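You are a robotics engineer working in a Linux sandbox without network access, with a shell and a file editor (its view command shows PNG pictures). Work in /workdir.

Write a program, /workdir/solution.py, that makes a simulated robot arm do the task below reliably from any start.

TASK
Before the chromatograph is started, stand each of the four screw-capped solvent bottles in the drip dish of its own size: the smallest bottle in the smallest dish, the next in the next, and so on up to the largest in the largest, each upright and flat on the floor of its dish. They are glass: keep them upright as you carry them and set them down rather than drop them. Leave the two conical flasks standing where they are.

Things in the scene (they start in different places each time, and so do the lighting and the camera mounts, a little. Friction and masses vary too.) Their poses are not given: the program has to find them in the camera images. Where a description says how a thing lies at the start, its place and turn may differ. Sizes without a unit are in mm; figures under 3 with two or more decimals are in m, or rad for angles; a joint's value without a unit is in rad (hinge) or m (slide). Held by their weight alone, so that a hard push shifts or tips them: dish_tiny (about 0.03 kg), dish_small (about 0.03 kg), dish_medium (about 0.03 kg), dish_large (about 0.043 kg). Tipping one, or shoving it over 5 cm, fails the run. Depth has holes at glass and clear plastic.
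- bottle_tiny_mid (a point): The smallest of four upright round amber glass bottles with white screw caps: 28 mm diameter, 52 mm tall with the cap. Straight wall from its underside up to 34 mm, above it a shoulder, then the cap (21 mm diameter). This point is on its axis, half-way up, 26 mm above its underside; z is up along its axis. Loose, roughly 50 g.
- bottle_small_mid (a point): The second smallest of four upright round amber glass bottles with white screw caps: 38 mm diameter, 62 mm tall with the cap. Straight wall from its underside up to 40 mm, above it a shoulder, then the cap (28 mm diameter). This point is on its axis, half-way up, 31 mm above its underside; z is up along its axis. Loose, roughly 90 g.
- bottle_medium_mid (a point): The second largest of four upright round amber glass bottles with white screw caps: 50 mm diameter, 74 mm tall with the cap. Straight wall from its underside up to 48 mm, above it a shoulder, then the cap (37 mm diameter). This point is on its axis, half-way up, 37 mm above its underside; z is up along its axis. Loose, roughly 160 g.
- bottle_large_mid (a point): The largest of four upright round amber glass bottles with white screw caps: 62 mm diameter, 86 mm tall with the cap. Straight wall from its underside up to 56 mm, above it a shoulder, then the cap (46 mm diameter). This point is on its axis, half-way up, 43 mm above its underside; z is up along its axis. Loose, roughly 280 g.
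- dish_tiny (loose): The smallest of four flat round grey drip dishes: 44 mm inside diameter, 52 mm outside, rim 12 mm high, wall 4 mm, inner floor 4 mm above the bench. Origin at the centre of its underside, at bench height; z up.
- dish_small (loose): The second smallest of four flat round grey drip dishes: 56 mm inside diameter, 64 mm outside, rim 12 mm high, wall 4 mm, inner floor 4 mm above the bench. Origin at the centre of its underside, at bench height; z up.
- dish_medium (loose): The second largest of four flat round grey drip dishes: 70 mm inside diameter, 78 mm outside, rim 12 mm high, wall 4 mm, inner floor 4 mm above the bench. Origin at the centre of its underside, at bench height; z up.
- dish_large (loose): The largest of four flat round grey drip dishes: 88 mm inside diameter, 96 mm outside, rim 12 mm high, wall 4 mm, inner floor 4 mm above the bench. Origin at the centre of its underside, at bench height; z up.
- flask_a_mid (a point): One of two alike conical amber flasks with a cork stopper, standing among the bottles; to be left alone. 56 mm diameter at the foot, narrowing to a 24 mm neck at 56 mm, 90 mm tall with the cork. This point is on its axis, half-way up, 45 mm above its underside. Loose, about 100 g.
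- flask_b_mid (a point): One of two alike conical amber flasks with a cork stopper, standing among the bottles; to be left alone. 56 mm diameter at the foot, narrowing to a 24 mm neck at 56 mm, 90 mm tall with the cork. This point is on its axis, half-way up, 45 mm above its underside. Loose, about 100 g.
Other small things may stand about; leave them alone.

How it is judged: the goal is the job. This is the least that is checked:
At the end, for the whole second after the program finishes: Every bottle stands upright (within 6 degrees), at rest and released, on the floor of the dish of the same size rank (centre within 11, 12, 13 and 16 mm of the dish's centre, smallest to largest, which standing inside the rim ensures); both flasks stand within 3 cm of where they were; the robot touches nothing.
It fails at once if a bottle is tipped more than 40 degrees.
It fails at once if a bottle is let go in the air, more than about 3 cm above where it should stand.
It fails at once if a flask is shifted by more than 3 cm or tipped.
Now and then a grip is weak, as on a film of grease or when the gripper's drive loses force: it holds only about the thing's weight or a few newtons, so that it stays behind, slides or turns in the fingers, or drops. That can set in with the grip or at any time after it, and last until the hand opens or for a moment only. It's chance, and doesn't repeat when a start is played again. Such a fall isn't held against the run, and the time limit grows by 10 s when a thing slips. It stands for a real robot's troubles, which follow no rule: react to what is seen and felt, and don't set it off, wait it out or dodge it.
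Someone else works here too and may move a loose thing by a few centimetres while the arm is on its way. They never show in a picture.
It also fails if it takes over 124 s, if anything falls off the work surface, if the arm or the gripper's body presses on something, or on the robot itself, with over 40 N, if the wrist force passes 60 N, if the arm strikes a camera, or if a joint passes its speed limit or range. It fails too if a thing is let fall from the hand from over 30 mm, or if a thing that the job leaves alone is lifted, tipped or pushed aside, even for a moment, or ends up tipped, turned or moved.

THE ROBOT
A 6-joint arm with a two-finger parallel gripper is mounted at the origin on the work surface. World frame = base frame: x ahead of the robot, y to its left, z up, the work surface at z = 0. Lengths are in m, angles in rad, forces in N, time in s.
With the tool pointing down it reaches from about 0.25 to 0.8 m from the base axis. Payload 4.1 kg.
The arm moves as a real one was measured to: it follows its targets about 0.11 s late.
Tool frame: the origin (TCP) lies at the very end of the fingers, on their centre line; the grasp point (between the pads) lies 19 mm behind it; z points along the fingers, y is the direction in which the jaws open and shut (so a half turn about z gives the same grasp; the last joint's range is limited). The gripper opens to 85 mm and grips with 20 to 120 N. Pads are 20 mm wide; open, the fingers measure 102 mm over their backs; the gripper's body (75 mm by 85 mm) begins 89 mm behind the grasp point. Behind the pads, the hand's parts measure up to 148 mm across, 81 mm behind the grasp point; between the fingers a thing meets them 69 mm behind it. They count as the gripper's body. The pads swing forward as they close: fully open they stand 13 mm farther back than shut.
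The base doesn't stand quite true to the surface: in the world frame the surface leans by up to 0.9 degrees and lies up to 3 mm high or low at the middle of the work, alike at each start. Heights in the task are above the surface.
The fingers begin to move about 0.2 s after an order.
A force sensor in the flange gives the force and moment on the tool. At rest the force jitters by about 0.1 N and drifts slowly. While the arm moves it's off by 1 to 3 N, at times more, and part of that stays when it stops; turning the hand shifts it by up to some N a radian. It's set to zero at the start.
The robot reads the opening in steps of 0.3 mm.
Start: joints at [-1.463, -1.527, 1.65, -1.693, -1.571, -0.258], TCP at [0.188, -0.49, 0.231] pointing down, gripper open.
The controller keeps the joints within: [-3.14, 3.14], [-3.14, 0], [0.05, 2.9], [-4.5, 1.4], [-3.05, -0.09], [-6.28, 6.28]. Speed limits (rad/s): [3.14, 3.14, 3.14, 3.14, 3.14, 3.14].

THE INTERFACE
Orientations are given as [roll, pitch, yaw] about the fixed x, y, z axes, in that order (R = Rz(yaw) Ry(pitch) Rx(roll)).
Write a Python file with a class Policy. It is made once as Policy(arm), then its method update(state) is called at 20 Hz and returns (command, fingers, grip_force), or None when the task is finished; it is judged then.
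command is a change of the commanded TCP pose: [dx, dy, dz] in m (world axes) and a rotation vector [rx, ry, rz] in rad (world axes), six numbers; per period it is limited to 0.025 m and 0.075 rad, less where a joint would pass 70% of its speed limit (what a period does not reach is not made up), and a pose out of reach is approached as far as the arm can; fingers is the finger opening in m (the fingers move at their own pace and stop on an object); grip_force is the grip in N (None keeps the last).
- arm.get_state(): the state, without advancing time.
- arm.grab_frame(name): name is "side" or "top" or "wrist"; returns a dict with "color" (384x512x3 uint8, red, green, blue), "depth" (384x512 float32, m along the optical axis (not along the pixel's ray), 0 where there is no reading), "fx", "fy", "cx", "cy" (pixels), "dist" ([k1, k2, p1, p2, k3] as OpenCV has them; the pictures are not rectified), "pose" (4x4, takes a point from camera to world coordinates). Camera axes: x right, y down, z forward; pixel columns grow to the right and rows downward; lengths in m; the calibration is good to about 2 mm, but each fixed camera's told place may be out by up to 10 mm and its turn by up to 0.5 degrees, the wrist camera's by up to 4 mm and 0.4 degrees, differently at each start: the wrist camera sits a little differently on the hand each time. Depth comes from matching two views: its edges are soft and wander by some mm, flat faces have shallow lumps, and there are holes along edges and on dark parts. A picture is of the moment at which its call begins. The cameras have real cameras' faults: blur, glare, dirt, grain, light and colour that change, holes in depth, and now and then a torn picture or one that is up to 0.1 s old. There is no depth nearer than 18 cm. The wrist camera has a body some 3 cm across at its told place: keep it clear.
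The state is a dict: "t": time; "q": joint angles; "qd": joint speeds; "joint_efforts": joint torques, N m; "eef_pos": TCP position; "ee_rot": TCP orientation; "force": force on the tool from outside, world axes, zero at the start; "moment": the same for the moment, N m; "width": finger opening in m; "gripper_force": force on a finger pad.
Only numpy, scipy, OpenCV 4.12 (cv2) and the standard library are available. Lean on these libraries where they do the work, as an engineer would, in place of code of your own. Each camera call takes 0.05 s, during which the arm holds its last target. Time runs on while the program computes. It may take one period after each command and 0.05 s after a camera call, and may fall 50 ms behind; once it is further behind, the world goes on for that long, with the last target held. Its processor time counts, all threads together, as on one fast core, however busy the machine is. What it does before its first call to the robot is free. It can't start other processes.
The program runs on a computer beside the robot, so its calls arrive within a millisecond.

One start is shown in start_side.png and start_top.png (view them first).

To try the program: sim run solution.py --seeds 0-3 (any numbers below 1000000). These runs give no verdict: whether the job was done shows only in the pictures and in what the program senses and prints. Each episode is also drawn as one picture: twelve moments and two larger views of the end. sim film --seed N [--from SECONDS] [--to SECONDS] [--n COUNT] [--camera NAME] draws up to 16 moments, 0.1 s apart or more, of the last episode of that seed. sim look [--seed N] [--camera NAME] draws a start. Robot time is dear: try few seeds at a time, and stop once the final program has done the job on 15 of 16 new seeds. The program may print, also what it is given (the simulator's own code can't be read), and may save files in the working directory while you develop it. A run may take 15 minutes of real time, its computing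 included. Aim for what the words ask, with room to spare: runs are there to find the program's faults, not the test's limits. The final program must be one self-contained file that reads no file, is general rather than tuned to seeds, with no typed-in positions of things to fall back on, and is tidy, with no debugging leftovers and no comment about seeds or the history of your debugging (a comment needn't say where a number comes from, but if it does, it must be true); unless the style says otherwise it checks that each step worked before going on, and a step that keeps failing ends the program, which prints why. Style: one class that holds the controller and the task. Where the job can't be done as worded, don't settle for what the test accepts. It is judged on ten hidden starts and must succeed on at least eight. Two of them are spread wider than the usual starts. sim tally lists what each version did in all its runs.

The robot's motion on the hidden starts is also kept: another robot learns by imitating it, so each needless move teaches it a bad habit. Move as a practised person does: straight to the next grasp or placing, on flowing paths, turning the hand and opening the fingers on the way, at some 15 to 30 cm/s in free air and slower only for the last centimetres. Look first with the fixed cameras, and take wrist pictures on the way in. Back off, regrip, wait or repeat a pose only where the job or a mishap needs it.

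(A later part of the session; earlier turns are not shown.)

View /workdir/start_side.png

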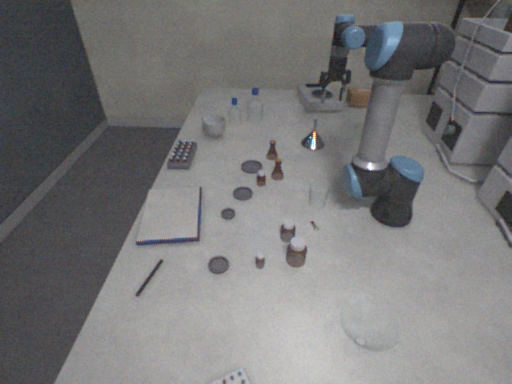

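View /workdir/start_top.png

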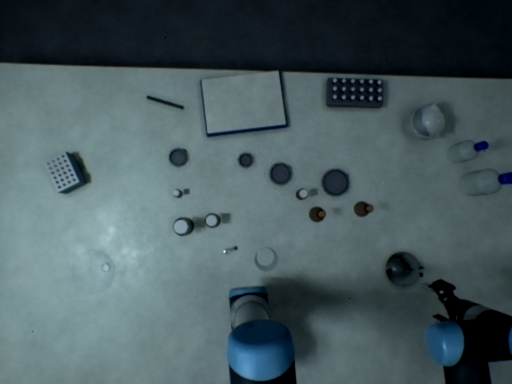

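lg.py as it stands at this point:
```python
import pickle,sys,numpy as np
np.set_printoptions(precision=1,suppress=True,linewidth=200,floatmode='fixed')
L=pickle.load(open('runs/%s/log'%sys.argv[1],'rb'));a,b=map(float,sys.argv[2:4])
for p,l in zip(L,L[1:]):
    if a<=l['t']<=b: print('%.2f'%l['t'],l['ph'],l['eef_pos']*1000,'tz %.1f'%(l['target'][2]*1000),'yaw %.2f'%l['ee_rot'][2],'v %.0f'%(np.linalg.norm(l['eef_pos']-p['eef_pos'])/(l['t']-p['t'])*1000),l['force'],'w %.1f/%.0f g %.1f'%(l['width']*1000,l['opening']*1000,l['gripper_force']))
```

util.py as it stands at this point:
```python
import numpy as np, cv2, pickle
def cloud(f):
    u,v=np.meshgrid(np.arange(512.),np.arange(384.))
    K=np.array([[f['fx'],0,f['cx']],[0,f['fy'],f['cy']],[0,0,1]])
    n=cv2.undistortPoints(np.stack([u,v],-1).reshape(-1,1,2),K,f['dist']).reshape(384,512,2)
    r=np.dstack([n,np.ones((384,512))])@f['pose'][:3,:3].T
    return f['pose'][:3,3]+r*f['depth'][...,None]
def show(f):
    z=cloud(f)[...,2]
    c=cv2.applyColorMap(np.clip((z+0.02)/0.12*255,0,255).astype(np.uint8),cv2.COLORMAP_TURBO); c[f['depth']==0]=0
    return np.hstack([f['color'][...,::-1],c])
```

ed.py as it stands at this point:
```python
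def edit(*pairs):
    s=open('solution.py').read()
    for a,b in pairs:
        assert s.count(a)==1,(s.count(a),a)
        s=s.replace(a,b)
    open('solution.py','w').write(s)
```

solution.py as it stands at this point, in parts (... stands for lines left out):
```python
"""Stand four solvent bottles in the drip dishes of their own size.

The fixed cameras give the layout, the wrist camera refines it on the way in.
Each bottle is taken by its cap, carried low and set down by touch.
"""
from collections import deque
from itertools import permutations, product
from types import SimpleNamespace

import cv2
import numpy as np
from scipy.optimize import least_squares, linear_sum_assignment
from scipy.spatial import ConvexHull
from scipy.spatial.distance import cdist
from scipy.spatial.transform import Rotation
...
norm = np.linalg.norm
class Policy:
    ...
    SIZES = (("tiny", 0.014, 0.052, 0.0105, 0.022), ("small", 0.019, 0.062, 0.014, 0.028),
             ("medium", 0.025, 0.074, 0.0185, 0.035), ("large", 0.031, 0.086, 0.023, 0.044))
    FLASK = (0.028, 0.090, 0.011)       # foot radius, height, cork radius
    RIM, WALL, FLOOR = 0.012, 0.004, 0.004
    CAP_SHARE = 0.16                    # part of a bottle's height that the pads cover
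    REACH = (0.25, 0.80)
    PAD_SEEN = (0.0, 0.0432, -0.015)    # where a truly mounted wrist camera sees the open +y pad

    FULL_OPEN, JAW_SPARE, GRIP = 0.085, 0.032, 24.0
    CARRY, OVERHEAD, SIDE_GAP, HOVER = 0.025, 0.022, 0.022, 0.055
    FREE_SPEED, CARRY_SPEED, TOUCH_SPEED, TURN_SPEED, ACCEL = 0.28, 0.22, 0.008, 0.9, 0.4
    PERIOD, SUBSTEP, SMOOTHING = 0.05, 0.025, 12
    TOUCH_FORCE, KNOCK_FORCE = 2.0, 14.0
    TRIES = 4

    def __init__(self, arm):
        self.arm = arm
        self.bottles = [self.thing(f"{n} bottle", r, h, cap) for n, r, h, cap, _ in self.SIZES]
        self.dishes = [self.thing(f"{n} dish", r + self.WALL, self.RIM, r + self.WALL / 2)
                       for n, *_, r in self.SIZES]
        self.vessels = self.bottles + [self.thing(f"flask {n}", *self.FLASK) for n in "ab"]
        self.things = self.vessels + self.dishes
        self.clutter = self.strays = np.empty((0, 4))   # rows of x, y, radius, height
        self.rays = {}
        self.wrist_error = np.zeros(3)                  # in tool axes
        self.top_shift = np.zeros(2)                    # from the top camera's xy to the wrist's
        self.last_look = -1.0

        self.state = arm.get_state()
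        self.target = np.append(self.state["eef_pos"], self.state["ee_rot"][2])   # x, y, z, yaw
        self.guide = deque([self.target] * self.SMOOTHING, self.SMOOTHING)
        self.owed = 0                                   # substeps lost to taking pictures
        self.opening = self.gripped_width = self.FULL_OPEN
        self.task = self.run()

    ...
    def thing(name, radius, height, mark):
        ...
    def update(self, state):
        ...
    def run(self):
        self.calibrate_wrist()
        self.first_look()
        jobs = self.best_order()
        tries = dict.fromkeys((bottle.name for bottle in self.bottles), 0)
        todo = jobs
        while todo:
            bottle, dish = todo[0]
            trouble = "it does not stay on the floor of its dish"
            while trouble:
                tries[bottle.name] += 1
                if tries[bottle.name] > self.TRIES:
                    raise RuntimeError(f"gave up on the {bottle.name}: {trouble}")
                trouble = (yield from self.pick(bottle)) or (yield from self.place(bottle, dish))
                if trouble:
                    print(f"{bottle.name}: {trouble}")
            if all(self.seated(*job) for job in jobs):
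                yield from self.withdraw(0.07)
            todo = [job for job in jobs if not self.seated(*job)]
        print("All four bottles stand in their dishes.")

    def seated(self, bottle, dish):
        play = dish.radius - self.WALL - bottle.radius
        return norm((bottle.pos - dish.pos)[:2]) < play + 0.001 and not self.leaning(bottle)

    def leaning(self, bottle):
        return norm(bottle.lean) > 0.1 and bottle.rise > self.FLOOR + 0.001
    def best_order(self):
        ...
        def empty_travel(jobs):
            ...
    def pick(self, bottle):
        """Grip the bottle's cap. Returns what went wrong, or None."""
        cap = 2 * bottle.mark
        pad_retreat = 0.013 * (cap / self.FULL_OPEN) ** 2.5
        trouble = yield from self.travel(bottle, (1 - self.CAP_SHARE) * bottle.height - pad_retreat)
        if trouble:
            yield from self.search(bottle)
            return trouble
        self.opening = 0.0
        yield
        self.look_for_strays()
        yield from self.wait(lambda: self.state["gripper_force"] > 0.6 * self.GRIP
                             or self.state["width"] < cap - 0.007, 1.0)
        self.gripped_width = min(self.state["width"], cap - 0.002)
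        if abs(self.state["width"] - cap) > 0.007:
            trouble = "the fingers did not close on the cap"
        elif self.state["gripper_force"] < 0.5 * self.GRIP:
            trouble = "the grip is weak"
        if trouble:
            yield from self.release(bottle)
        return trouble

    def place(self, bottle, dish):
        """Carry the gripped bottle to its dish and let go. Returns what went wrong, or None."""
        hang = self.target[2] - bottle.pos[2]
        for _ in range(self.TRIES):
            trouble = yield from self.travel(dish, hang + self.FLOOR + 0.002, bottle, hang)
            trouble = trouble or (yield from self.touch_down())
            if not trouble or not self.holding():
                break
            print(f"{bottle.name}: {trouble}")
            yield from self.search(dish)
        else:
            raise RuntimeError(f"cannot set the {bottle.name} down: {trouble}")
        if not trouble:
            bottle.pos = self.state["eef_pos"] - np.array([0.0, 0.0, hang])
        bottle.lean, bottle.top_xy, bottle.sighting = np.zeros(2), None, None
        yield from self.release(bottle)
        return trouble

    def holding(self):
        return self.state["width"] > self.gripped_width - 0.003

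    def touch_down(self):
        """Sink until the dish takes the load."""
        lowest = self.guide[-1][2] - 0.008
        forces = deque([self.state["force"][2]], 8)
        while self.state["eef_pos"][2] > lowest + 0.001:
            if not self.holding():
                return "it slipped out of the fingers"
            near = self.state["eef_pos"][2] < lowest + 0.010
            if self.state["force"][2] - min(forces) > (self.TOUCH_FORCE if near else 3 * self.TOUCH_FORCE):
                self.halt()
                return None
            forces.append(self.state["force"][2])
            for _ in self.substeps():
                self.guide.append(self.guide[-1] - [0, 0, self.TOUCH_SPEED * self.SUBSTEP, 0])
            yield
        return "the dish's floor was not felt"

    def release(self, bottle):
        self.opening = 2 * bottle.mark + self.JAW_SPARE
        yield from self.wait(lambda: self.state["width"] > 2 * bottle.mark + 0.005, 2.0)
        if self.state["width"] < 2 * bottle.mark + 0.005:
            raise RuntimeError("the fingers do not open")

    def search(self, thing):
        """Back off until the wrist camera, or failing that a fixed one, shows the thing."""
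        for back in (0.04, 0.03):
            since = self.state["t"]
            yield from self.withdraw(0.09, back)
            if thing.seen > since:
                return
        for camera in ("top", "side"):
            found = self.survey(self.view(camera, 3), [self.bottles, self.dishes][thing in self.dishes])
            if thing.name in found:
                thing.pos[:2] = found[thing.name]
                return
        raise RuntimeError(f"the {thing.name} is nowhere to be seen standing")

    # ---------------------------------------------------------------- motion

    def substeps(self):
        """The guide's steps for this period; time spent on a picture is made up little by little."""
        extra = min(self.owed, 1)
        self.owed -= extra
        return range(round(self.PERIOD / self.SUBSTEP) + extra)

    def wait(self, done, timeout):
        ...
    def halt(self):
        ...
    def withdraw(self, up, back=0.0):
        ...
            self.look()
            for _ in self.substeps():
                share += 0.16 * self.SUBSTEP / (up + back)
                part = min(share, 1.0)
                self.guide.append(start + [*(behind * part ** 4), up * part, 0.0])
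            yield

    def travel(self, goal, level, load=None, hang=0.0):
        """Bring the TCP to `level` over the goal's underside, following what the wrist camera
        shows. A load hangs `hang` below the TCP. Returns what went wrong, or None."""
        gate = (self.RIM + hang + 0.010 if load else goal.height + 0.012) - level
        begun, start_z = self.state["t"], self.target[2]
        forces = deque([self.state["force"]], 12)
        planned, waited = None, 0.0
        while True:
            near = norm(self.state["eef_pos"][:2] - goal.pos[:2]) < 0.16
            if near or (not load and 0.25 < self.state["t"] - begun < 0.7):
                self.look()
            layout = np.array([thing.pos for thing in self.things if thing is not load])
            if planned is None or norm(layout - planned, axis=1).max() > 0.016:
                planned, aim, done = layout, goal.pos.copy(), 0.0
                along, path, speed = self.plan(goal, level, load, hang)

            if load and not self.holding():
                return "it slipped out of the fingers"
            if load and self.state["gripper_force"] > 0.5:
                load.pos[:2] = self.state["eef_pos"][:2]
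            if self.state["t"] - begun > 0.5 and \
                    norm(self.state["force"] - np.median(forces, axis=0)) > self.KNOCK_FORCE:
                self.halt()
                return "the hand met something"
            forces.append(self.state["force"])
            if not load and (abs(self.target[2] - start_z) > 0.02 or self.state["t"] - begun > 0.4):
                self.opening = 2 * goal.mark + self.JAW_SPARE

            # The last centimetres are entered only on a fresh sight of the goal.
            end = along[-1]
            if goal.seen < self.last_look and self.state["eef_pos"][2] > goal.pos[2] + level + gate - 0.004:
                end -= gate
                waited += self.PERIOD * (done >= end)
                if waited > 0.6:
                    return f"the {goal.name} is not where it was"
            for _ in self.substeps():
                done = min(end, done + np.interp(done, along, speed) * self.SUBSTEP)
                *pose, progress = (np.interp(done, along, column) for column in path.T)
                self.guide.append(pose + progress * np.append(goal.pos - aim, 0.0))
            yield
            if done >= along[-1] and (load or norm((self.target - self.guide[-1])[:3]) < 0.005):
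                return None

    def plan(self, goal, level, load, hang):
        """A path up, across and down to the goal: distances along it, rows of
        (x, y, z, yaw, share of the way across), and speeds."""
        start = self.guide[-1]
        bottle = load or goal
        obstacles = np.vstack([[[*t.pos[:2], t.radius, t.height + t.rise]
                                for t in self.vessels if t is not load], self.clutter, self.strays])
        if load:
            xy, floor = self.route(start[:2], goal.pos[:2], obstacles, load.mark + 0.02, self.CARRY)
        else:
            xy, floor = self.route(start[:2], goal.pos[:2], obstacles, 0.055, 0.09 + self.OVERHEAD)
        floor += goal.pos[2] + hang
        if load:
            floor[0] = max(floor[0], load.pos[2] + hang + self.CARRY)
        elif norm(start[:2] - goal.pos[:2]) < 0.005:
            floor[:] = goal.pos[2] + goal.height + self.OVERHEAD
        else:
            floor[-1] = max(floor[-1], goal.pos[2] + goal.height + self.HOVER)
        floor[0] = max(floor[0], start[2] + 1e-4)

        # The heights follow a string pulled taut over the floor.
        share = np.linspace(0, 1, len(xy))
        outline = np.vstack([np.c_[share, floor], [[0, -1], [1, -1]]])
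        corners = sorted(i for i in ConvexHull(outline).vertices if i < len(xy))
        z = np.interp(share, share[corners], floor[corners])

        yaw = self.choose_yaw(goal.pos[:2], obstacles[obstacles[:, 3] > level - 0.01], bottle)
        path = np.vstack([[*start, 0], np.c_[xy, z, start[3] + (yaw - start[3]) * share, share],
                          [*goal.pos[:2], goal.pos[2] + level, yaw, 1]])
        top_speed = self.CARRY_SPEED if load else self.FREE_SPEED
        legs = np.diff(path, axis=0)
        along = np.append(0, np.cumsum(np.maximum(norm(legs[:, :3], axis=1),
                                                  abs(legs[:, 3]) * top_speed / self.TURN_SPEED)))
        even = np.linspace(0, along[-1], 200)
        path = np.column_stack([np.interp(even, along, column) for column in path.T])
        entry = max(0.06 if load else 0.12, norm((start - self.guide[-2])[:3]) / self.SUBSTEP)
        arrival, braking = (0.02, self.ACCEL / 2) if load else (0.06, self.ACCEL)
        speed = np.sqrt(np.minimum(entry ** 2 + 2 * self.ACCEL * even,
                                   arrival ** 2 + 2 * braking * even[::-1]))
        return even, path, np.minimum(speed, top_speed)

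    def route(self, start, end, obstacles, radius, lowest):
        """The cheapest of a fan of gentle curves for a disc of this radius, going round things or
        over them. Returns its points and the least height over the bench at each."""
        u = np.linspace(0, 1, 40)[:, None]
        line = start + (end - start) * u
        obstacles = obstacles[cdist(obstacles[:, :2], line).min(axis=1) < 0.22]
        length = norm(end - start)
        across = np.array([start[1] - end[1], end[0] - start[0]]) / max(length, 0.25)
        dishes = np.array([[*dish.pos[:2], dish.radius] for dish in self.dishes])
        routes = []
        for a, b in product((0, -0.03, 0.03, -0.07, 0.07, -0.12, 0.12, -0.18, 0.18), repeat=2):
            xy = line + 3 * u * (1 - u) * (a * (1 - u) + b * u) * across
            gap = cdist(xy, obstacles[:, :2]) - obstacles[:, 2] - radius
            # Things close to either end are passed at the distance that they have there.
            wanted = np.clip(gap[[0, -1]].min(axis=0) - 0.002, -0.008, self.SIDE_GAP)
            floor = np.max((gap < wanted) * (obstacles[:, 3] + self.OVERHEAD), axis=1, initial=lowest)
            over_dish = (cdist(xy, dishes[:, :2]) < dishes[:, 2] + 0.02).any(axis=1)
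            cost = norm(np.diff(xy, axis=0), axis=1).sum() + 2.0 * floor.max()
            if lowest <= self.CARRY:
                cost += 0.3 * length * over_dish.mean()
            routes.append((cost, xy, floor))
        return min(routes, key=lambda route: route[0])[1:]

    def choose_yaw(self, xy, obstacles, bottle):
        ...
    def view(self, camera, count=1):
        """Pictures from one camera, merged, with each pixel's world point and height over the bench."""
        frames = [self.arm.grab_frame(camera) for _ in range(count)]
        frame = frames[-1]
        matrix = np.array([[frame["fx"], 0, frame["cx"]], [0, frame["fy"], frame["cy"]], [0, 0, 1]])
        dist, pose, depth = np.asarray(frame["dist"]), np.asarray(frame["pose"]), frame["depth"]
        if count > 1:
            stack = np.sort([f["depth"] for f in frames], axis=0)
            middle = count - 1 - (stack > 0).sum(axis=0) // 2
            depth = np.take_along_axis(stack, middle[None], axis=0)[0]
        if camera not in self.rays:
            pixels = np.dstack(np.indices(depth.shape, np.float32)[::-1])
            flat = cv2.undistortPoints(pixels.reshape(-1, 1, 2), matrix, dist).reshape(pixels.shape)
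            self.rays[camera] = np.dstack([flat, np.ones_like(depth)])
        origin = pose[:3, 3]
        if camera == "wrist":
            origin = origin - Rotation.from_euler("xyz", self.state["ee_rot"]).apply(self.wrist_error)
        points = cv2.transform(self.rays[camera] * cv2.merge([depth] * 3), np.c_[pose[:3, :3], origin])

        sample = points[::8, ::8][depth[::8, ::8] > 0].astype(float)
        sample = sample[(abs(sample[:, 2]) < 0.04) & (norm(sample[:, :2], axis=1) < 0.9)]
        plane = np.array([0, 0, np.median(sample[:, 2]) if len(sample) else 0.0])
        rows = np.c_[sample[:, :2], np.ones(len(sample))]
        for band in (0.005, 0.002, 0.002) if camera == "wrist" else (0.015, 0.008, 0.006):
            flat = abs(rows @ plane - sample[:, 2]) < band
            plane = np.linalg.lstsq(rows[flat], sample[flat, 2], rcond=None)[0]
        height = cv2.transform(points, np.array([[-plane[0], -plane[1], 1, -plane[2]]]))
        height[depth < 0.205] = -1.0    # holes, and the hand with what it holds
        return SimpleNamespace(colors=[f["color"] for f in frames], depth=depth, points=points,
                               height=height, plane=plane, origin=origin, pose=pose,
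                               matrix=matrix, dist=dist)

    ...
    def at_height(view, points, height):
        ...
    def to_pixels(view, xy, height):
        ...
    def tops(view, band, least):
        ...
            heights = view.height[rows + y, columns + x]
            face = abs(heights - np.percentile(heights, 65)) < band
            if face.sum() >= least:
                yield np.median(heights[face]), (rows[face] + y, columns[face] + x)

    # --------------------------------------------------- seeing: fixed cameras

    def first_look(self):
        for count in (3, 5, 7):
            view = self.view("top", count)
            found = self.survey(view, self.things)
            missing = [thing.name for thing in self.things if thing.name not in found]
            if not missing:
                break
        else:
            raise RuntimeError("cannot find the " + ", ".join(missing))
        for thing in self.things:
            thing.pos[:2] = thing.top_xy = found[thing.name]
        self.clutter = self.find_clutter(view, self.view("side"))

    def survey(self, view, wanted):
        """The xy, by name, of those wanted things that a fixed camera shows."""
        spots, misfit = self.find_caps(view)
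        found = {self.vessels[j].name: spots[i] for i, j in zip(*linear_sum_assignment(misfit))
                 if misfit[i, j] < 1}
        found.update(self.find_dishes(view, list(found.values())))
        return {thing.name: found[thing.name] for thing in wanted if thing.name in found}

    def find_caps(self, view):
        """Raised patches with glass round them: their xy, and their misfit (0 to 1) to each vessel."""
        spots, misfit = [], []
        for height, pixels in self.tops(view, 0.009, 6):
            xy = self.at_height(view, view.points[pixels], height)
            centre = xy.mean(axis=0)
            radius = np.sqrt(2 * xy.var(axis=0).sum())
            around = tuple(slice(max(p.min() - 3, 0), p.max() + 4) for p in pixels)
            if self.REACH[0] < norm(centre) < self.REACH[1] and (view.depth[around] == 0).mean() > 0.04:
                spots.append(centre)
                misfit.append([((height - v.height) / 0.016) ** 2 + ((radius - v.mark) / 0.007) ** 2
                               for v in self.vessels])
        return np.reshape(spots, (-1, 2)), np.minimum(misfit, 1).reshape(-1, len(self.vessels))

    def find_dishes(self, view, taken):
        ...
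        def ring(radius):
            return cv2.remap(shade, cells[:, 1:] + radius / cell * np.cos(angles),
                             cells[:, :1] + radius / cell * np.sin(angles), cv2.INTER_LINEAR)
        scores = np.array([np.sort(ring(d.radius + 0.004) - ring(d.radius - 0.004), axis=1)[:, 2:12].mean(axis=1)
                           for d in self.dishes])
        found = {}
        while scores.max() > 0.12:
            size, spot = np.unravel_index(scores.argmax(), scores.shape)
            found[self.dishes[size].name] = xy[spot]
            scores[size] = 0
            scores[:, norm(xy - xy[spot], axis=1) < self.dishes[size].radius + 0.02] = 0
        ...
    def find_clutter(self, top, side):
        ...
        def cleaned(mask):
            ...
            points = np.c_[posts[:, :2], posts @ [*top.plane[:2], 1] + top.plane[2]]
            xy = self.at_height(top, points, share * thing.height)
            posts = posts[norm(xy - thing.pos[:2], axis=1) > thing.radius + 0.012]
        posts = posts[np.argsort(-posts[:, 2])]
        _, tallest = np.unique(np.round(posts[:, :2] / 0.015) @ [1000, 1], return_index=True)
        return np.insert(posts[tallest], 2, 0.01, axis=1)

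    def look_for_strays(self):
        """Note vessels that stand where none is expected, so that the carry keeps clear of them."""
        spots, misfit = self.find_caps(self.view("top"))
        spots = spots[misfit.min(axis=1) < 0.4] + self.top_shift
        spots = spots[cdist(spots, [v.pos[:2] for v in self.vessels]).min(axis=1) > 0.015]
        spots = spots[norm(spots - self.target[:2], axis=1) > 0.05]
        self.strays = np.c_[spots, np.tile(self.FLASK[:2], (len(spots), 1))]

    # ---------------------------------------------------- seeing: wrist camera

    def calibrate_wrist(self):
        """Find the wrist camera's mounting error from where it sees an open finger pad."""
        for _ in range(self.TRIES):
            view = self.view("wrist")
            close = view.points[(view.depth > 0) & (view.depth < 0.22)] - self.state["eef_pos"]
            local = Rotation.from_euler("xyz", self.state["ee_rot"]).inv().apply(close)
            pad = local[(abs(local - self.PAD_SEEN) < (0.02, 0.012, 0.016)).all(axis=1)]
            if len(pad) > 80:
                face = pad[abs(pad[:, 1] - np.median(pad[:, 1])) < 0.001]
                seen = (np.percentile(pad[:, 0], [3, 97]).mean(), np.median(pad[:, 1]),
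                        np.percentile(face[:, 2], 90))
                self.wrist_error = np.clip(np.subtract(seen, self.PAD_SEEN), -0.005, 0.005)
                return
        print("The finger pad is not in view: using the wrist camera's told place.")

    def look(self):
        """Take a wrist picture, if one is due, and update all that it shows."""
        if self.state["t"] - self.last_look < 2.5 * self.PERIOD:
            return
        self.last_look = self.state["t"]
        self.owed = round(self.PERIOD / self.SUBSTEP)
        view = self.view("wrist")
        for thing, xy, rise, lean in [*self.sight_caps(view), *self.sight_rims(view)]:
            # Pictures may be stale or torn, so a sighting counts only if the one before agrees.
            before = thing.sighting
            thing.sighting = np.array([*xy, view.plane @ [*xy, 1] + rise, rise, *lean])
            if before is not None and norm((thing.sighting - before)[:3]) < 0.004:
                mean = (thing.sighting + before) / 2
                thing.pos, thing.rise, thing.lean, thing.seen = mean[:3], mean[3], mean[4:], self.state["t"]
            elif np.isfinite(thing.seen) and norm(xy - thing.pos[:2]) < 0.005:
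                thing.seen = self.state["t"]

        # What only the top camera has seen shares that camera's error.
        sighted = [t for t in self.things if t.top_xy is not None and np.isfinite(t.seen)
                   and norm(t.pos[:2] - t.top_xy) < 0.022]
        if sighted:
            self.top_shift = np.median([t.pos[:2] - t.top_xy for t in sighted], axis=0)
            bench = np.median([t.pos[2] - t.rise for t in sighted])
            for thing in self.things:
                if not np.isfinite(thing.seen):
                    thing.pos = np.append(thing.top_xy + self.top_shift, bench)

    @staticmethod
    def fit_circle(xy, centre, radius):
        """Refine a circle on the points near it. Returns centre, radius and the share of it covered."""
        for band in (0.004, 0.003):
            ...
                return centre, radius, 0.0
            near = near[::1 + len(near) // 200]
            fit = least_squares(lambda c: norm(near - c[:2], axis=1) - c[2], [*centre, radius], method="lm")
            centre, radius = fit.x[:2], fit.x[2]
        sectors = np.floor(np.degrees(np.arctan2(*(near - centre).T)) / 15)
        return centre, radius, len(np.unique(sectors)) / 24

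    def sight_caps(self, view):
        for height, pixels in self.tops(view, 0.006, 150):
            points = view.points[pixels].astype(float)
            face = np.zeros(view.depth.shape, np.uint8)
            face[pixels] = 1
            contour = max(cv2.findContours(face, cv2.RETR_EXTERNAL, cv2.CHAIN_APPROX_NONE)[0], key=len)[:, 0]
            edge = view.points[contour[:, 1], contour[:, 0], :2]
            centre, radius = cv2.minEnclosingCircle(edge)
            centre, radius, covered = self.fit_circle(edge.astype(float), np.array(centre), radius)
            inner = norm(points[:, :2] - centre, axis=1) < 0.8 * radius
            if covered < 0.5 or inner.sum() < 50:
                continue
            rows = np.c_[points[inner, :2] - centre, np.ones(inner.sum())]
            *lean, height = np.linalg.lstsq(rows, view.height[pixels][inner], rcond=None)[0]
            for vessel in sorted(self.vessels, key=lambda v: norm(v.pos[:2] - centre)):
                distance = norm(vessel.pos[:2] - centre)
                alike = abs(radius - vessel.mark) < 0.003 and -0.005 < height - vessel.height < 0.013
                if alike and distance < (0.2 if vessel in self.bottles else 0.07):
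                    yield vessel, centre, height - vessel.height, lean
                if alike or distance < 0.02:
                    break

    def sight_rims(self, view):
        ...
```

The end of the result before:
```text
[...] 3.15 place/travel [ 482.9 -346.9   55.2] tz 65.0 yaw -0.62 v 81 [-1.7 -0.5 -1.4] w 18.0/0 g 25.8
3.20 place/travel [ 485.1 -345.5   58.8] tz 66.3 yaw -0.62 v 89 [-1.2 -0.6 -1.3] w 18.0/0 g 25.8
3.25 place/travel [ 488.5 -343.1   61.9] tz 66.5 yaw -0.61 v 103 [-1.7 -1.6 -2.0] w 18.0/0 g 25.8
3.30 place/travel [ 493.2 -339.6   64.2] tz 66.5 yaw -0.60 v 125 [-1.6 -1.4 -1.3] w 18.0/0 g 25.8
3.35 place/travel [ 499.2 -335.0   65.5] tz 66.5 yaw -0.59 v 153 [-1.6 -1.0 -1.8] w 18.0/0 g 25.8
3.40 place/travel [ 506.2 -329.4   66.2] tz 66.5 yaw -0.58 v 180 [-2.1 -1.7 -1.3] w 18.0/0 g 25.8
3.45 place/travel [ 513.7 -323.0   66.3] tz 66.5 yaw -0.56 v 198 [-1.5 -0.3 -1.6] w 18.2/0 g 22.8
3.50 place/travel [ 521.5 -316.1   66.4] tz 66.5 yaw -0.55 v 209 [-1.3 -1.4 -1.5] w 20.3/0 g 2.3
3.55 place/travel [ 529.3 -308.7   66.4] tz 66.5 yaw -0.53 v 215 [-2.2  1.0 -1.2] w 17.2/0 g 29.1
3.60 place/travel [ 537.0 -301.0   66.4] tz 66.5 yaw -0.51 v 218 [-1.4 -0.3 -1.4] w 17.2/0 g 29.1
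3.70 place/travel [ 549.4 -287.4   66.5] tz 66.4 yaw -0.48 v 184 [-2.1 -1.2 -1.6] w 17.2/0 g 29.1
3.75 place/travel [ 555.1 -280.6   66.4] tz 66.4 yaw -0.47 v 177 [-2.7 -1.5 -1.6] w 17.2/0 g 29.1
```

```bash
cd /workdir; python3 lg.py 54053 2.4 4.0; echo; python3 lg.py 07660 17.3 18.6; sim film --seed 13 --from 2.4 --to 4.6 --n 12 --camera wrist
```

```text
2.40 pick/wait [ 415.2 -387.9   67.8] tz 67.7 yaw -0.76 v 2 [ 0.7 -1.5  0.4] w 49.6/0 g 0.0
2.45 place/travel [ 415.3 -388.0   68.1] tz 68.1 yaw -0.76 v 7 [ 0.9 -2.3  3.6] w 43.9/0 g 24.6
2.50 place/travel [ 415.3 -388.1   68.1] tz 69.2 yaw -0.76 v 2 [ 1.3 -1.0  4.2] w 43.9/0 g 24.9
2.55 place/travel [ 415.3 -388.0   68.2] tz 71.0 yaw -0.76 v 2 [ 1.6 -1.0  0.8] w 43.9/0 g 24.6
2.60 place/travel [ 415.1 -387.8   68.4] tz 73.9 yaw -0.76 v 8 [ 0.7 -0.6 -3.6] w 43.7/0 g 25.0
2.65 place/travel [ 415.0 -387.6   69.3] tz 77.8 yaw -0.76 v 18 [ 0.8 -1.2 -2.5] w 43.7/0 g 24.8
2.70 place/travel [ 415.0 -387.6   71.1] tz 81.9 yaw -0.76 v 37 [ 1.0 -0.3 -3.2] w 43.7/0 g 24.8
2.75 place/travel [ 415.0 -387.6   73.9] tz 85.7 yaw -0.76 v 55 [ 0.9 -1.0 -3.2] w 43.4/0 g 24.8
2.80 place/travel [ 415.2 -387.2   77.4] tz 88.8 yaw -0.75 v 71 [ 0.8 -1.4 -2.3] w 43.2/0 g 24.8
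2.85 place/travel [ 415.8 -386.1   81.2] tz 91.1 yaw -0.75 v 80 [ 0.9 -1.2 -3.0] w 42.7/0 g 24.7
2.90 place/release/wait [ 417.0 -384.2   85.0] tz 92.4 yaw -0.75 v 89 [ 0.3 -1.4  0.4] w 35.0/78 g 0.0
2.95 place/release/wait [ 419.1 -380.4   88.0] tz 92.6 yaw -0.74 v 105 [ 0.9 -1.2  0.9] w 23.1/78 g 0.0
3.00 place/release/wait [ 421.6 -375.7   90.3] tz 92.6 yaw -0.73 v 116 [-0.5 -1.3  0.6] w 10.8/78 g 0.0
3.05 place/release/wait [ 424.5 -370.6   91.7] tz 92.6 yaw -0.72 v 121 [ 0.0 -0.8  0.8] w 0.8/78 g 0.0
3.10 place/release/wait [ 427.3 -365.5   92.3] tz 92.6 yaw -0.71 v 117 [ 0.4 -0.1  1.1] w 0.0/78 g 0.0
3.15 place/release/wait [ 429.8 -361.1   92.5] tz 92.6 yaw -0.70 v 100 [ 0.2 -0.1  1.0] w 5.9/78 g 0.0
3.20 place/release/wait [ 431.6 -357.8   92.6] tz 92.6 yaw -0.69 v 76 [ 0.8 -0.4 -0.5] w 13.4/78 g 0.0
3.25 place/release/wait [ 432.8 -355.8   92.6] tz 92.6 yaw -0.69 v 46 [ 1.4 -0.8  0.8] w 20.8/78 g 0.0
3.30 place/release/wait [ 433.3 -354.8   92.6] tz 92.6 yaw -0.69 v 22 [ 1.0 -1.0  0.6] w 28.5/78 g 0.0
3.35 place/release/wait [ 433.5 -354.5   92.6] tz 92.6 yaw -0.69 v 9 [ 1.1 -0.8  0.4] w 36.0/78 g 0.0
3.40 place/release/wait [ 433.6 -354.3   92.6] tz 92.6 yaw -0.69 v 3 [ 1.4 -1.1  0.5] w 43.4/78 g 0.0
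3.45 place/release/wait [ 433.6 -354.3   92.6] tz 92.6 yaw -0.69 v 1 [ 1.5 -1.3  0.6] w 50.9/78 g 0.0
3.50 pick/travel [ 433.6 -354.3   92.6] tz 94.2 yaw -0.69 v 0 [ 1.0 -1.2  0.4] w 58.3/78 g 0.0
3.60 pick/travel [ 433.6 -354.2   92.6] tz 98.4 yaw -0.69 v 0 [ 1.3 -1.5  0.4] w 73.5/78 g 0.0
3.65 pick/travel [ 433.6 -354.2   93.2] tz 105.2 yaw -0.69 v 12 [ 1.6 -1.2 -0.1] w 77.9/78 g 0.0
3.75 pick/travel [ 433.5 -354.5   97.2] tz 115.0 yaw -0.69 v 40 [ 0.1 -0.2 -0.3] w 77.9/78 g 0.0
3.80 pick/travel [ 433.1 -355.0  100.4] tz 123.4 yaw -0.69 v 65 [ 1.5 -0.6 -1.8] w 77.9/78 g 0.0
3.90 pick/travel [ 432.3 -359.0  111.6] tz 124.9 yaw -0.69 v 119 [1.2 0.3 0.1] w 77.9/78 g 0.0
3.95 pick/travel [ 431.4 -361.4  116.5] tz 120.3 yaw -0.70 v 111 [0.8 0.6 0.6] w 77.9/78 g 0.0

17.30 place/travel [562.6  -4.2  73.8] tz 72.8 yaw -0.03 v 218 [ 5.2 -0.4 -1.1] w 25.7/0 g 24.8
17.35 place/travel [566.3   4.7  73.5] tz 72.6 yaw -0.01 v 193 [ 5.5  0.1 -1.5] w 25.7/0 g 24.8
17.45 place/travel [574.4  24.0  73.0] tz 72.3 yaw 0.02 v 210 [ 5.4  0.2 -0.0] w 27.5/0 g 4.4
17.50 place/travel [577.8  32.1  72.7] tz 72.3 yaw 0.04 v 176 [ 4.9 -2.2 -1.8] w 24.9/0 g 29.7
17.60 place/travel [584.8  49.2  72.4] tz 72.4 yaw 0.07 v 185 [ 5.0  0.1 -1.6] w 24.9/0 g 29.7
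17.65 place/travel [587.6  56.2  72.2] tz 72.3 yaw 0.09 v 151 [ 5.3 -0.5 -0.0] w 24.9/0 g 29.7
17.75 place/travel [593.4  70.8  72.3] tz 70.9 yaw 0.11 v 156 [ 5.8  0.5 -1.8] w 24.9/0 g 29.7
17.80 place/travel [595.6  76.5  72.2] tz 68.2 yaw 0.12 v 122 [ 6.5  0.2 -1.8] w 24.9/0 g 29.7
17.90 place/travel [599.8  87.0  71.2] tz 64.6 yaw 0.14 v 114 [ 5.9  1.6 -0.7] w 24.9/0 g 29.7
17.95 place/travel [601.1  90.3  70.0] tz 60.3 yaw 0.15 v 75 [ 6.1  1.0 -0.4] w 24.9/0 g 29.7
18.05 place/travel [602.7  94.9  65.7] tz 57.0 yaw 0.16 v 64 [ 6.7  1.9 -1.3] w 24.9/0 g 29.7
18.10 place/touch_down [603.2  95.8  63.5] tz 55.5 yaw 0.16 v 50 [ 6.4  1.1 -0.1] w 24.9/0 g 29.7
18.15 place/touch_down [603.4  96.2  60.5] tz 54.5 yaw 0.16 v 60 [ 6.4  1.4 -1.0] w 24.9/0 g 29.7
18.20 place/touch_down [603.4  96.4  57.9] tz 53.8 yaw 0.16 v 53 [ 6.7  1.2 -1.1] w 24.9/0 g 29.7
18.25 place/release/wait [603.8  96.5  56.3] tz 56.3 yaw 0.16 v 31 [ 6.9  2.5 14.7] w 24.9/60 g 30.9
18.30 place/release/wait [604.5  96.7  56.2] tz 56.3 yaw 0.16 v 15 [ 3.3  3.5 22.2] w 24.9/60 g 31.5
18.35 place/release/wait [604.5  96.6  56.5] tz 56.3 yaw 0.16 v 5 [5.6 2.1 8.8] w 24.9/60 g 30.5
18.40 place/release/wait [604.2  96.6  56.6] tz 56.3 yaw 0.16 v 6 [6.9 1.5 3.9] w 24.9/60 g 30.1
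18.45 place/release/wait [604.1  96.5  56.6] tz 56.3 yaw 0.16 v 3 [7.0 1.4 3.1] w 24.9/60 g 30.0
18.50 place/release/wait [603.9  96.5  56.5] tz 56.3 yaw 0.16 v 6 [ 6.9  1.3 -0.0] w 30.8/60 g 0.0
18.55 pick/travel [603.8  96.5  56.4] tz 57.1 yaw 0.16 v 2 [6.9 1.2 0.3] w 38.3/60 g 0.0
18.60 pick/travel [603.8  96.5  56.4] tz 59.0 yaw 0.16 v 0 [6.9 1.1 0.1] w 45.7/60 g 0.0
picture: /workdir/pics/part_0_13.png
```

View /workdir/pics/part_0_13.png

```bash
cd /workdir; cat > held.py <<'E'
import sys,glob
from util import *
from scipy.spatial.transform import Rotation as R
for n in sys.argv[1:]:
    F=[f for p in sorted(glob.glob('runs/%s/f*'%n)) for f in pickle.load(open(p,'rb')) if f['name']=='wrist' and f['st']['gripper_force']>1]
    w=0;print('\n',n)
    for f in F:
        T=(cloud(f)[(f['depth']>0)&(f['depth']<.22)]-f['st']['eef_pos'])@R.from_euler('xyz',f['st']['ee_rot']).as_matrix()
        Q=T[np.linalg.norm(T[:,:2],axis=1)<0.35*f['st']['width']]
        if abs(w-f['st']['width'])>.004: w=f['st']['width'];print('\nw',round(w*1000),end=': ')
        c=np.linalg.lstsq(np.c_[Q[:,:2],np.ones(len(Q))],Q[:,2],rcond=None)[0]
        print('%.1f(%d,%.2f)'%(np.median(Q[:,2])*1000 if len(Q) else 99,len(Q),c[0]),end=' ')
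E
python3 held.py 07660 58295 54053 55859
```

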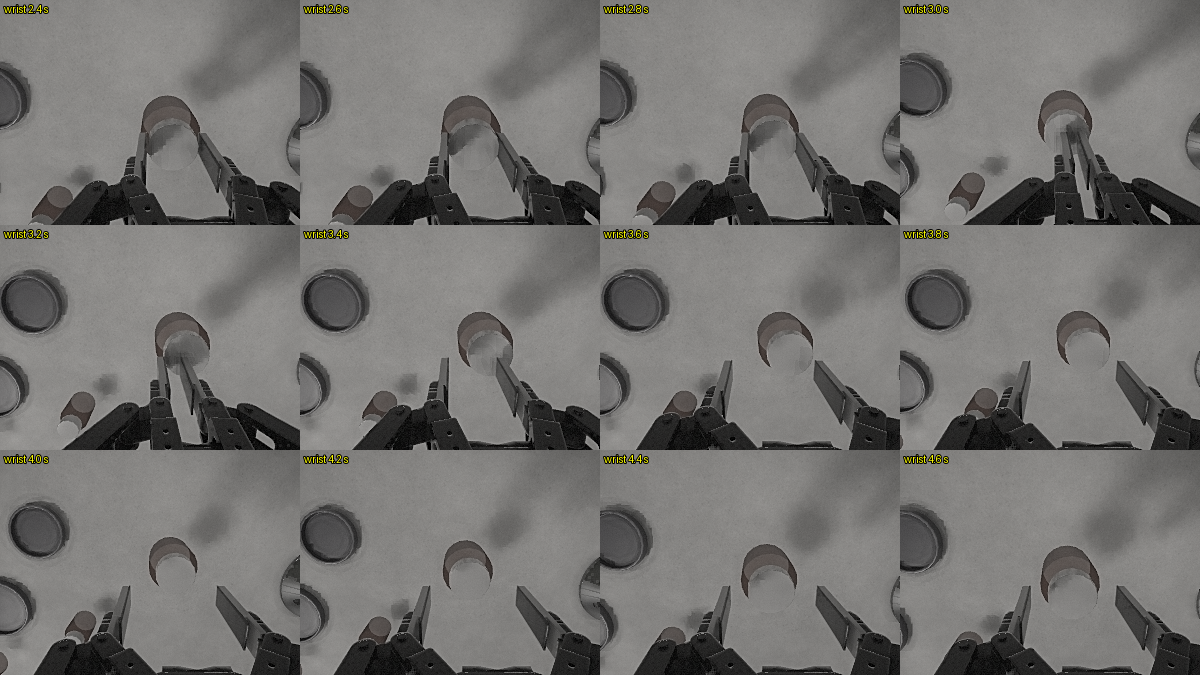

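```text

 07660

w 18: -9.7(461,-0.00) -9.8(462,-0.02) -9.8(449,-0.02) -9.7(462,-0.00) -9.8(460,0.02) -9.8(460,-0.00) -9.7(457,-0.02) 
w 35: -14.1(1825,0.00) -14.1(1828,-0.00) -14.1(1804,0.01) -14.1(1829,0.01) -14.0(1827,0.01) -14.1(1832,0.01) -14.1(1816,0.00) 
w 26: -11.4(976,-0.00) -11.4(972,-0.00) -11.4(971,0.00) -7.2(875,-0.01) -7.2(865,-0.01) -7.2(872,-0.01) -7.2(871,-0.02) 
w 44: -17.1(2976,-0.00) -17.0(2942,0.00) -17.1(2972,0.00) -17.0(2994,0.01) -17.0(2982,0.01) -17.1(2965,0.00) -17.1(2976,-0.00) 
 58295

w 17: -6.9(410,-0.06) -6.9(408,-0.03) -6.9(415,-0.01) -6.8(407,-0.02) -6.9(406,-0.04) -6.9(412,-0.03) -6.8(406,-0.03) 
w 35: -14.5(1818,-0.00) -14.5(1837,-0.00) -14.5(1828,-0.00) -14.5(1824,0.00) -14.5(1829,-0.00) -14.5(1819,-0.00) -14.5(1843,0.00) 
w 44: -17.5(3020,0.00) -17.5(2993,0.01) -17.5(2989,0.01) -17.5(2984,0.01) -17.5(3000,0.01) -17.7(3019,0.01) -17.5(2998,0.01) 
w 26: -11.7(980,-0.00) -11.8(992,0.01) -11.8(980,-0.01) -11.7(986,-0.01) -11.7(980,-0.00) -11.8(985,-0.00) -11.7(983,-0.00) 
 54053

w 44: -18.1(2980,-0.01) -18.2(2993,-0.01) -18.1(2991,-0.01) -18.1(2989,-0.01) -18.1(2998,-0.01) -18.1(2995,-0.01) -18.1(2976,-0.01) 
w 26: -12.4(960,-0.00) -12.5(958,0.00) -12.5(959,0.01) -12.4(969,0.00) -12.5(962,0.01) -12.5(964,0.01) -12.4(965,0.01) -12.5(966,-0.00) 
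w 18: -10.8(396,0.01) -10.8(399,0.03) -10.8(397,0.02) -10.7(398,0.01) -10.7(395,0.04) -10.8(391,-0.01) -10.7(398,0.01) 
w 35: -15.2(1837,-0.01) -16.5(1840,0.01) -15.2(1838,0.00) -15.2(1845,-0.01) -15.2(1833,-0.00) -15.2(1839,0.00) -15.2(1839,0.00) 
 55859

w 26: -11.1(976,0.01) -11.2(970,-0.00) -11.2(970,-0.00) -11.2(984,0.00) -11.2(968,-0.00) -11.3(989,0.01) -11.3(971,-0.00) 
w 44: -16.8(3010,0.00) -16.8(2968,0.01) -16.8(2971,0.01) -16.7(2981,0.01) -16.8(2986,0.02) -16.7(2970,0.02) -16.7(2988,0.02) -16.7(2986,0.02) -16.7(2975,0.01) -13.8(2829,-0.01) 
w 35: -13.7(1822,0.02) -13.7(1828,0.01) -13.6(1818,0.01) -13.6(1807,0.00) -13.6(1812,0.01) -13.7(1817,0.01) -13.7(1778,0.01) 
w 18: -9.3(461,0.02) -9.3(457,0.01) -9.2(457,0.01) -9.3(462,-0.00) -9.2(456,-0.03) -9.2(460,-0.00) -9.3(456,-0.01) -9.2(456,0.02) -9.2(457,-0.01) -9.2(460,-0.00)
```

```bash
cd /workdir; python3 - <<'E'
from ed import edit
s=open('solution.py').read()
def between(a,b): return s[s.index(a):s.index(b)]
edit(
("from itertools import","from functools import cache\nfrom itertools import"),
("0.025, 0.022, 0.022, 0.055","0.025, 0.022, 0.020, 0.055"),
("self.clutter = self.strays = np.empty((0, 4))   #","self.clutter = np.empty((0, 4))                 #"),
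("        self.last_look = -1.0\n","        self.last_look = -1.0\n        self.load = None                                # the bottle in the hand\n        self.foot = np.zeros(3)                         # its underside, in tool axes\n"),
(between("        todo = jobs\n","    def seated("),'''        while todo := [job for job in jobs if not self.seated(*job)]:
            bottle, dish = todo[0]
            tries[bottle.name] += 1
            if tries[bottle.name] > self.TRIES:
                raise RuntimeError(f"the {bottle.name} is not in its dish after {self.TRIES} tries")
            trouble = (yield from self.pick(bottle)) or (yield from self.place(bottle, dish))
            if trouble:
                print(f"{bottle.name}: {trouble}")
                if self.seated(bottle, dish):
                    yield from self.search(bottle)
            elif all(self.seated(*job) for job in jobs):
                yield from self.withdraw(0.07)
        print("All four bottles stand in their dishes.")

'''),
(between("        return norm((bottle.pos - dish.pos)","    def pick("),'''        on_rim = norm(bottle.lean) > 0.08 and bottle.rise > self.FLOOR + 0.002
        return norm((bottle.pos - dish.pos)[:2]) < play + 0.001 and not on_rim

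    def best_order(self):
        """The bottle and dish pairs, in the order with the shortest and lowest paths."""
        jobs = list(zip(self.bottles, self.dishes))

        @cache
        def carry_cost(index, finished):
            obstacles = self.obstacles()
            for other in finished:
                obstacles[other, :2] = self.dishes[other].pos[:2]
            bottle, dish = jobs[index]
            return self.route(bottle.pos[:2], dish.pos[:2], np.delete(obstacles, index, axis=0), bottle)[0]

        def cost(order):
            starts = [self.target] + [self.dishes[index].pos for index in order]
            return sum(norm(starts[n][:2] - self.bottles[index].pos[:2]) + carry_cost(index, frozenset(order[:n]))
                       for n, index in enumerate(order))
        return [jobs[index] for index in min(permutations(range(len(jobs))), key=cost)]

'''),
("self.look_for_strays()\n","self.look_from_above()\n"),
(between("        hang = self.target[2] - bottle.pos[2]","            if not trouble or not"),'''        self.load, self.foot = bottle, np.array([0.0, 0.0, self.target[2] - bottle.pos[2]])
        for _ in range(self.TRIES):
            trouble = (yield from self.travel(dish, self.FLOOR + 0.002)) or (yield from self.touch_down(dish))
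'''),
(between("        if not trouble:\n            bottle.pos","    def holding("),'''        self.load = None
        bottle.lean, bottle.top_xy, bottle.sighting = np.zeros(2), None, None
        if trouble:
            self.opening = 2 * bottle.mark + self.JAW_SPARE
            return trouble
        bottle.pos, bottle.rise = self.state["eef_pos"] + self.tool().apply(self.foot), self.FLOOR
        yield from self.release(bottle)
        return None

'''),
(between("    def touch_down(","                self.halt()\n                return None"),'''    def touch_down(self, dish):
        """Sink until the dish takes the load."""
        floor = dish.pos[2] + self.FLOOR + self.foot[2]
        forces = deque([self.state["force"][2]], 8)
        while self.target[2] > floor - 0.006:
            if not self.holding():
                return "it slipped out of the fingers"
            expected = self.state["eef_pos"][2] < floor + 0.0015
            if self.state["force"][2] - min(forces) > self.TOUCH_FORCE * (1 if expected else 2.5):
'''),
('''        yield from self.wait(lambda: self.state["width"] > 2''','''        yield
        self.look_from_above()
        yield from self.wait(lambda: self.state["width"] > 2'''),
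(between("        for back in (0.04, 0.03):","        raise RuntimeError(f\"the {thing.name} is nowhere"),'''        for up in (0.09, 0.04):
            since = self.state["t"]
            yield from self.withdraw(up, 0.04)
            if thing.seen > since:
                return
        for camera in ("top", "side"):
            found = self.survey(self.view(camera, 3))
            if thing.name in found:
                thing.pos[:2] = thing.top_xy = found[thing.name]
                return
'''),
("    def substeps(self):",'''    def tool(self):
        return Rotation.from_euler("xyz", self.state["ee_rot"])

    def overhang(self):
        """From the TCP to the lowest point that moves with the hand."""
        return self.tool().apply(self.foot) if self.load else np.zeros(3)

    def obstacles(self):
        vessels = [[*v.pos[:2], v.radius, v.height + v.rise] for v in self.vessels if v is not self.load]
        return np.vstack([vessels, self.clutter])

    def substeps(self):'''),
(between("    def travel(","            if load and not self.holding"),'''    def travel(self, goal, level):
        """Bring the fingertips, or the underside of the load, to `level` over the goal's underside,
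        following what the wrist camera shows. Returns what went wrong, or None."""
        load = self.load
        gate = goal.height + 0.011
        begun, start_z = self.state["t"], self.target[2]
        forces, widths = deque([self.state["force"]], 12), deque(maxlen=6)
        planned, waited = None, 0.0
        while True:
            widths.append(self.state["width"])
            arriving = norm(self.state["eef_pos"][:2] - goal.pos[:2]) < 0.16
            leaving = not load and 0.25 < self.state["t"] - begun < 0.7
            sliding = load and np.ptp(widths) > 0.0006
            if arriving or leaving or sliding:
                self.look()
            layout = np.array([thing.pos for thing in self.things if thing is not load])
            aim = goal.pos - self.overhang()
            if planned is None or norm(layout - planned, axis=1).max() > 0.016:
                planned, planned_aim, done = layout, aim, 0.0
                along, path, speed = self.plan(goal, aim, level)

'''),
('''            if goal.seen < self.last_look and self.state["eef_pos"][2] > goal.pos[2] + level + gate - 0.004:
                end -= gate
''','''            ready = goal.seen >= self.last_look and self.state["width"] > self.opening - 0.02
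            if not ready and self.state["eef_pos"][2] > aim[2] + gate - 0.004:
                end -= gate - level
'''),
("np.append(goal.pos - aim, 0.0)","np.append(aim - planned_aim, 0.0)"),
(between("    def plan(","        elif norm(start[:2] - goal.pos[:2]) < 0.005"),'''    def plan(self, goal, aim, level):
        """A TCP path up, across and down to `level` over `aim`: distances along it, rows of
        (x, y, z, yaw, share of the way across), and speeds."""
        start, load, obstacles = self.guide[-1], self.load, self.obstacles()
        _, xy, floor = self.route(start[:2], aim[:2], obstacles, load)
        floor += aim[2]
        if load:
            floor[0] = max(floor[0], load.pos[2] + self.foot[2] + self.CARRY)
'''),
("        yaw = self.choose_yaw(goal.pos[:2], obstacles[obstacles[:, 3] > level - 0.01], bottle)","        as_high = obstacles[:, 3] > aim[2] - goal.pos[2] + level - 0.01\n        yaw = self.choose_yaw(aim[:2], obstacles[as_high], load or goal)"),
("[*goal.pos[:2], goal.pos[2] + level, yaw, 1]","[*aim[:2], aim[2] + level, yaw, 1]"),
(between("    def route(","        u = np.linspace(0, 1, 40)"),'''    def route(self, start, end, obstacles, load):
        """The cheapest of a fan of gentle curves that go round things or over them: its cost,
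        its points, and the least height over the bench at each."""
        radius, lowest = (load.mark + 0.014, self.CARRY) if load else (0.055, self.FLASK[1] + self.OVERHEAD)
'''),
("2.0 * floor.max()\n            if lowest <= self.CARRY:","2.5 * floor.max()\n            if load:"),
('origin - Rotation.from_euler("xyz", self.state["ee_rot"]).apply','origin - self.tool().apply'),
('local = Rotation.from_euler("xyz", self.state["ee_rot"]).inv()','local = self.tool().inv()'),
(between("    def first_look(","            missing = "),'''    def first_look(self):
        top, side = self.view("top", 3), self.view("side")
        found = self.survey(top)
        for camera in ("top", "side", "top"):
            if len(found) < len(self.things):
                found = self.survey(self.view(camera, 5)) | found
'''),
(between("            missing = ","        spots, misfit = self.find_caps(view)"),'''        for thing in self.things:
            if thing.name not in found:
                raise RuntimeError(f"cannot find the {thing.name}")
            thing.pos[:2] = thing.top_xy = found[thing.name]
        self.clutter = self.find_clutter(top, side)

    def survey(self, view):
        """The xy, by name, of the things that a fixed camera shows."""
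'''),
(between("        found.update(self.find_dishes","    def find_caps("),"        return found | self.find_dishes(view, list(found.values()))\n\n"),
(between("    def look_for_strays(","    # ---------------------------------------------------- seeing: wrist"),'''    def look_from_above(self):
        """While the fingers move, see whether someone has shifted a bottle or a flask."""
        for spot, misfit in zip(*self.find_caps(self.view("top"))):
            distances = [norm(spot + self.top_shift - vessel.pos[:2]) for vessel in self.vessels]
            nearest = np.argmin(distances)
            vessel = self.vessels[nearest]
            if misfit[nearest] > 0.3 or vessel.top_xy is None or norm(vessel.pos[:2] - self.target[:2]) < 0.03:
                continue
            if 0.012 < distances[nearest] < 0.08 and norm(spot - vessel.top_xy) > 0.012:
                vessel.pos[:2], vessel.top_xy, vessel.sighting = spot + self.top_shift, spot, None

'''),
('''        for thing, xy, rise, lean in [*self''','''        if self.load:
            self.sight_load(view)
        for thing, xy, rise, lean in [*self'''),
("    def sight_caps(",'''    def sight_load(self, view):
        """Follow the held bottle's underside, should it slide or turn, from the top of its cap."""
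        local = self.near_hand(view)
        cap = local[norm(local[:, :2], axis=1) < 0.6 * self.load.mark]
        if len(cap) > 150:
            (slope, _, top), *_ = np.linalg.lstsq(np.c_[cap[:, :2], np.ones(len(cap))], cap[:, 2], rcond=None)
            if -0.025 < top < 0 and abs(slope) < 0.6:
                turn = np.arctan(slope) if abs(slope) > 0.06 else 0.0
                self.foot = np.array([-self.load.height * np.sin(turn), 0.0,
                                      top + self.load.height * np.cos(turn) + self.load.radius * abs(np.sin(turn))])

    def sight_caps('''),
('''            view = self.view("wrist")
            close = view.points[(view.depth > 0) & (view.depth < 0.22)] - self.state["eef_pos"]
            local = self.tool().inv().apply(close)
''','''            local = self.near_hand(self.view("wrist"))
'''),
("    def calibrate_wrist(",'''    def near_hand(self, view):
        """The points on the fingers and on what they hold, in tool axes."""
        close = view.points[(view.depth > 0) & (view.depth < 0.22)] - self.state["eef_pos"]
        return close @ self.tool().as_matrix()

    def calibrate_wrist('''),
)
E
cat > off2.py <<'E'
import pickle,glob,time,numpy as np
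src=open('solution.py').read().replace("            scores[size] = 0\n","            self.dbg.append((scores[size,spot],np.delete(scores,size,0)[:,norm(xy-xy[spot],axis=1)<.02].max(),scores[size].copy(),xy,xy[spot]))\n            scores[size] = 0\n")
exec(src); np.set_printoptions(precision=2,suppress=True,linewidth=200)
class Arm:
    def __init__(s,d): s.d=d; s.i=0; s.fn=lambda c:c
    def get_state(s): return s.d[0]['st']
    def grab_frame(s,n):
        c=[f for f in s.d[:5] if f['name']==n]; s.i+=1; f=dict(c[s.i%len(c)]); f['color']=np.clip(s.fn(f['color'].astype(np.float32)),0,255).astype(np.uint8); return f
for p in sorted(glob.glob('runs/*/f000')):
    a=Arm(pickle.load(open(p,'rb'))); P=Policy(a); P.dbg=[]; P.first_look(); t=time.time(); P.best_order(); t=time.time()-t
    D=np.array([d[4] for d in P.dbg])
    o='min %.2f ratio %.2f false %.2f'%(min(d[0] for d in P.dbg),max(d[1]/d[0] for d in P.dbg),max(np.max(d[2][cdist(d[3],D).min(1)>.05],initial=0) for d in P.dbg))
    def bad(c):
        f=P.survey(P.view(c,3)); return [(x.name,x.name in f) for x in P.things if x.name not in f or norm(f[x.name]-x.pos[:2])>.03]
    r=[bad('side')]
    for fn in (lambda c:c*1.5,lambda c:c*.4+np.random.randn(*c.shape)*5,lambda c:cv2.GaussianBlur(c,(0,0),1.5)): a.fn=fn; r.append(bad('top'))
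    print(p,o,'%.2f'%t,r)
E
OMP_NUM_THREADS=1 python3 off2.py
```

```text
Traceback (most recent call last):
  File "/workdir/off2.py", line 10, in <module>
    a=Arm(pickle.load(open(p,'rb'))); P=Policy(a); P.dbg=[]; P.first_look(); t=time.time(); P.best_order(); t=time.time()-t
                                                                                            ~~~~~~~~~~~~^^
  File "<string>", line 126, in best_order
ValueError: The truth value of an array with more than one element is ambiguous. Use a.any() or a.all()
```

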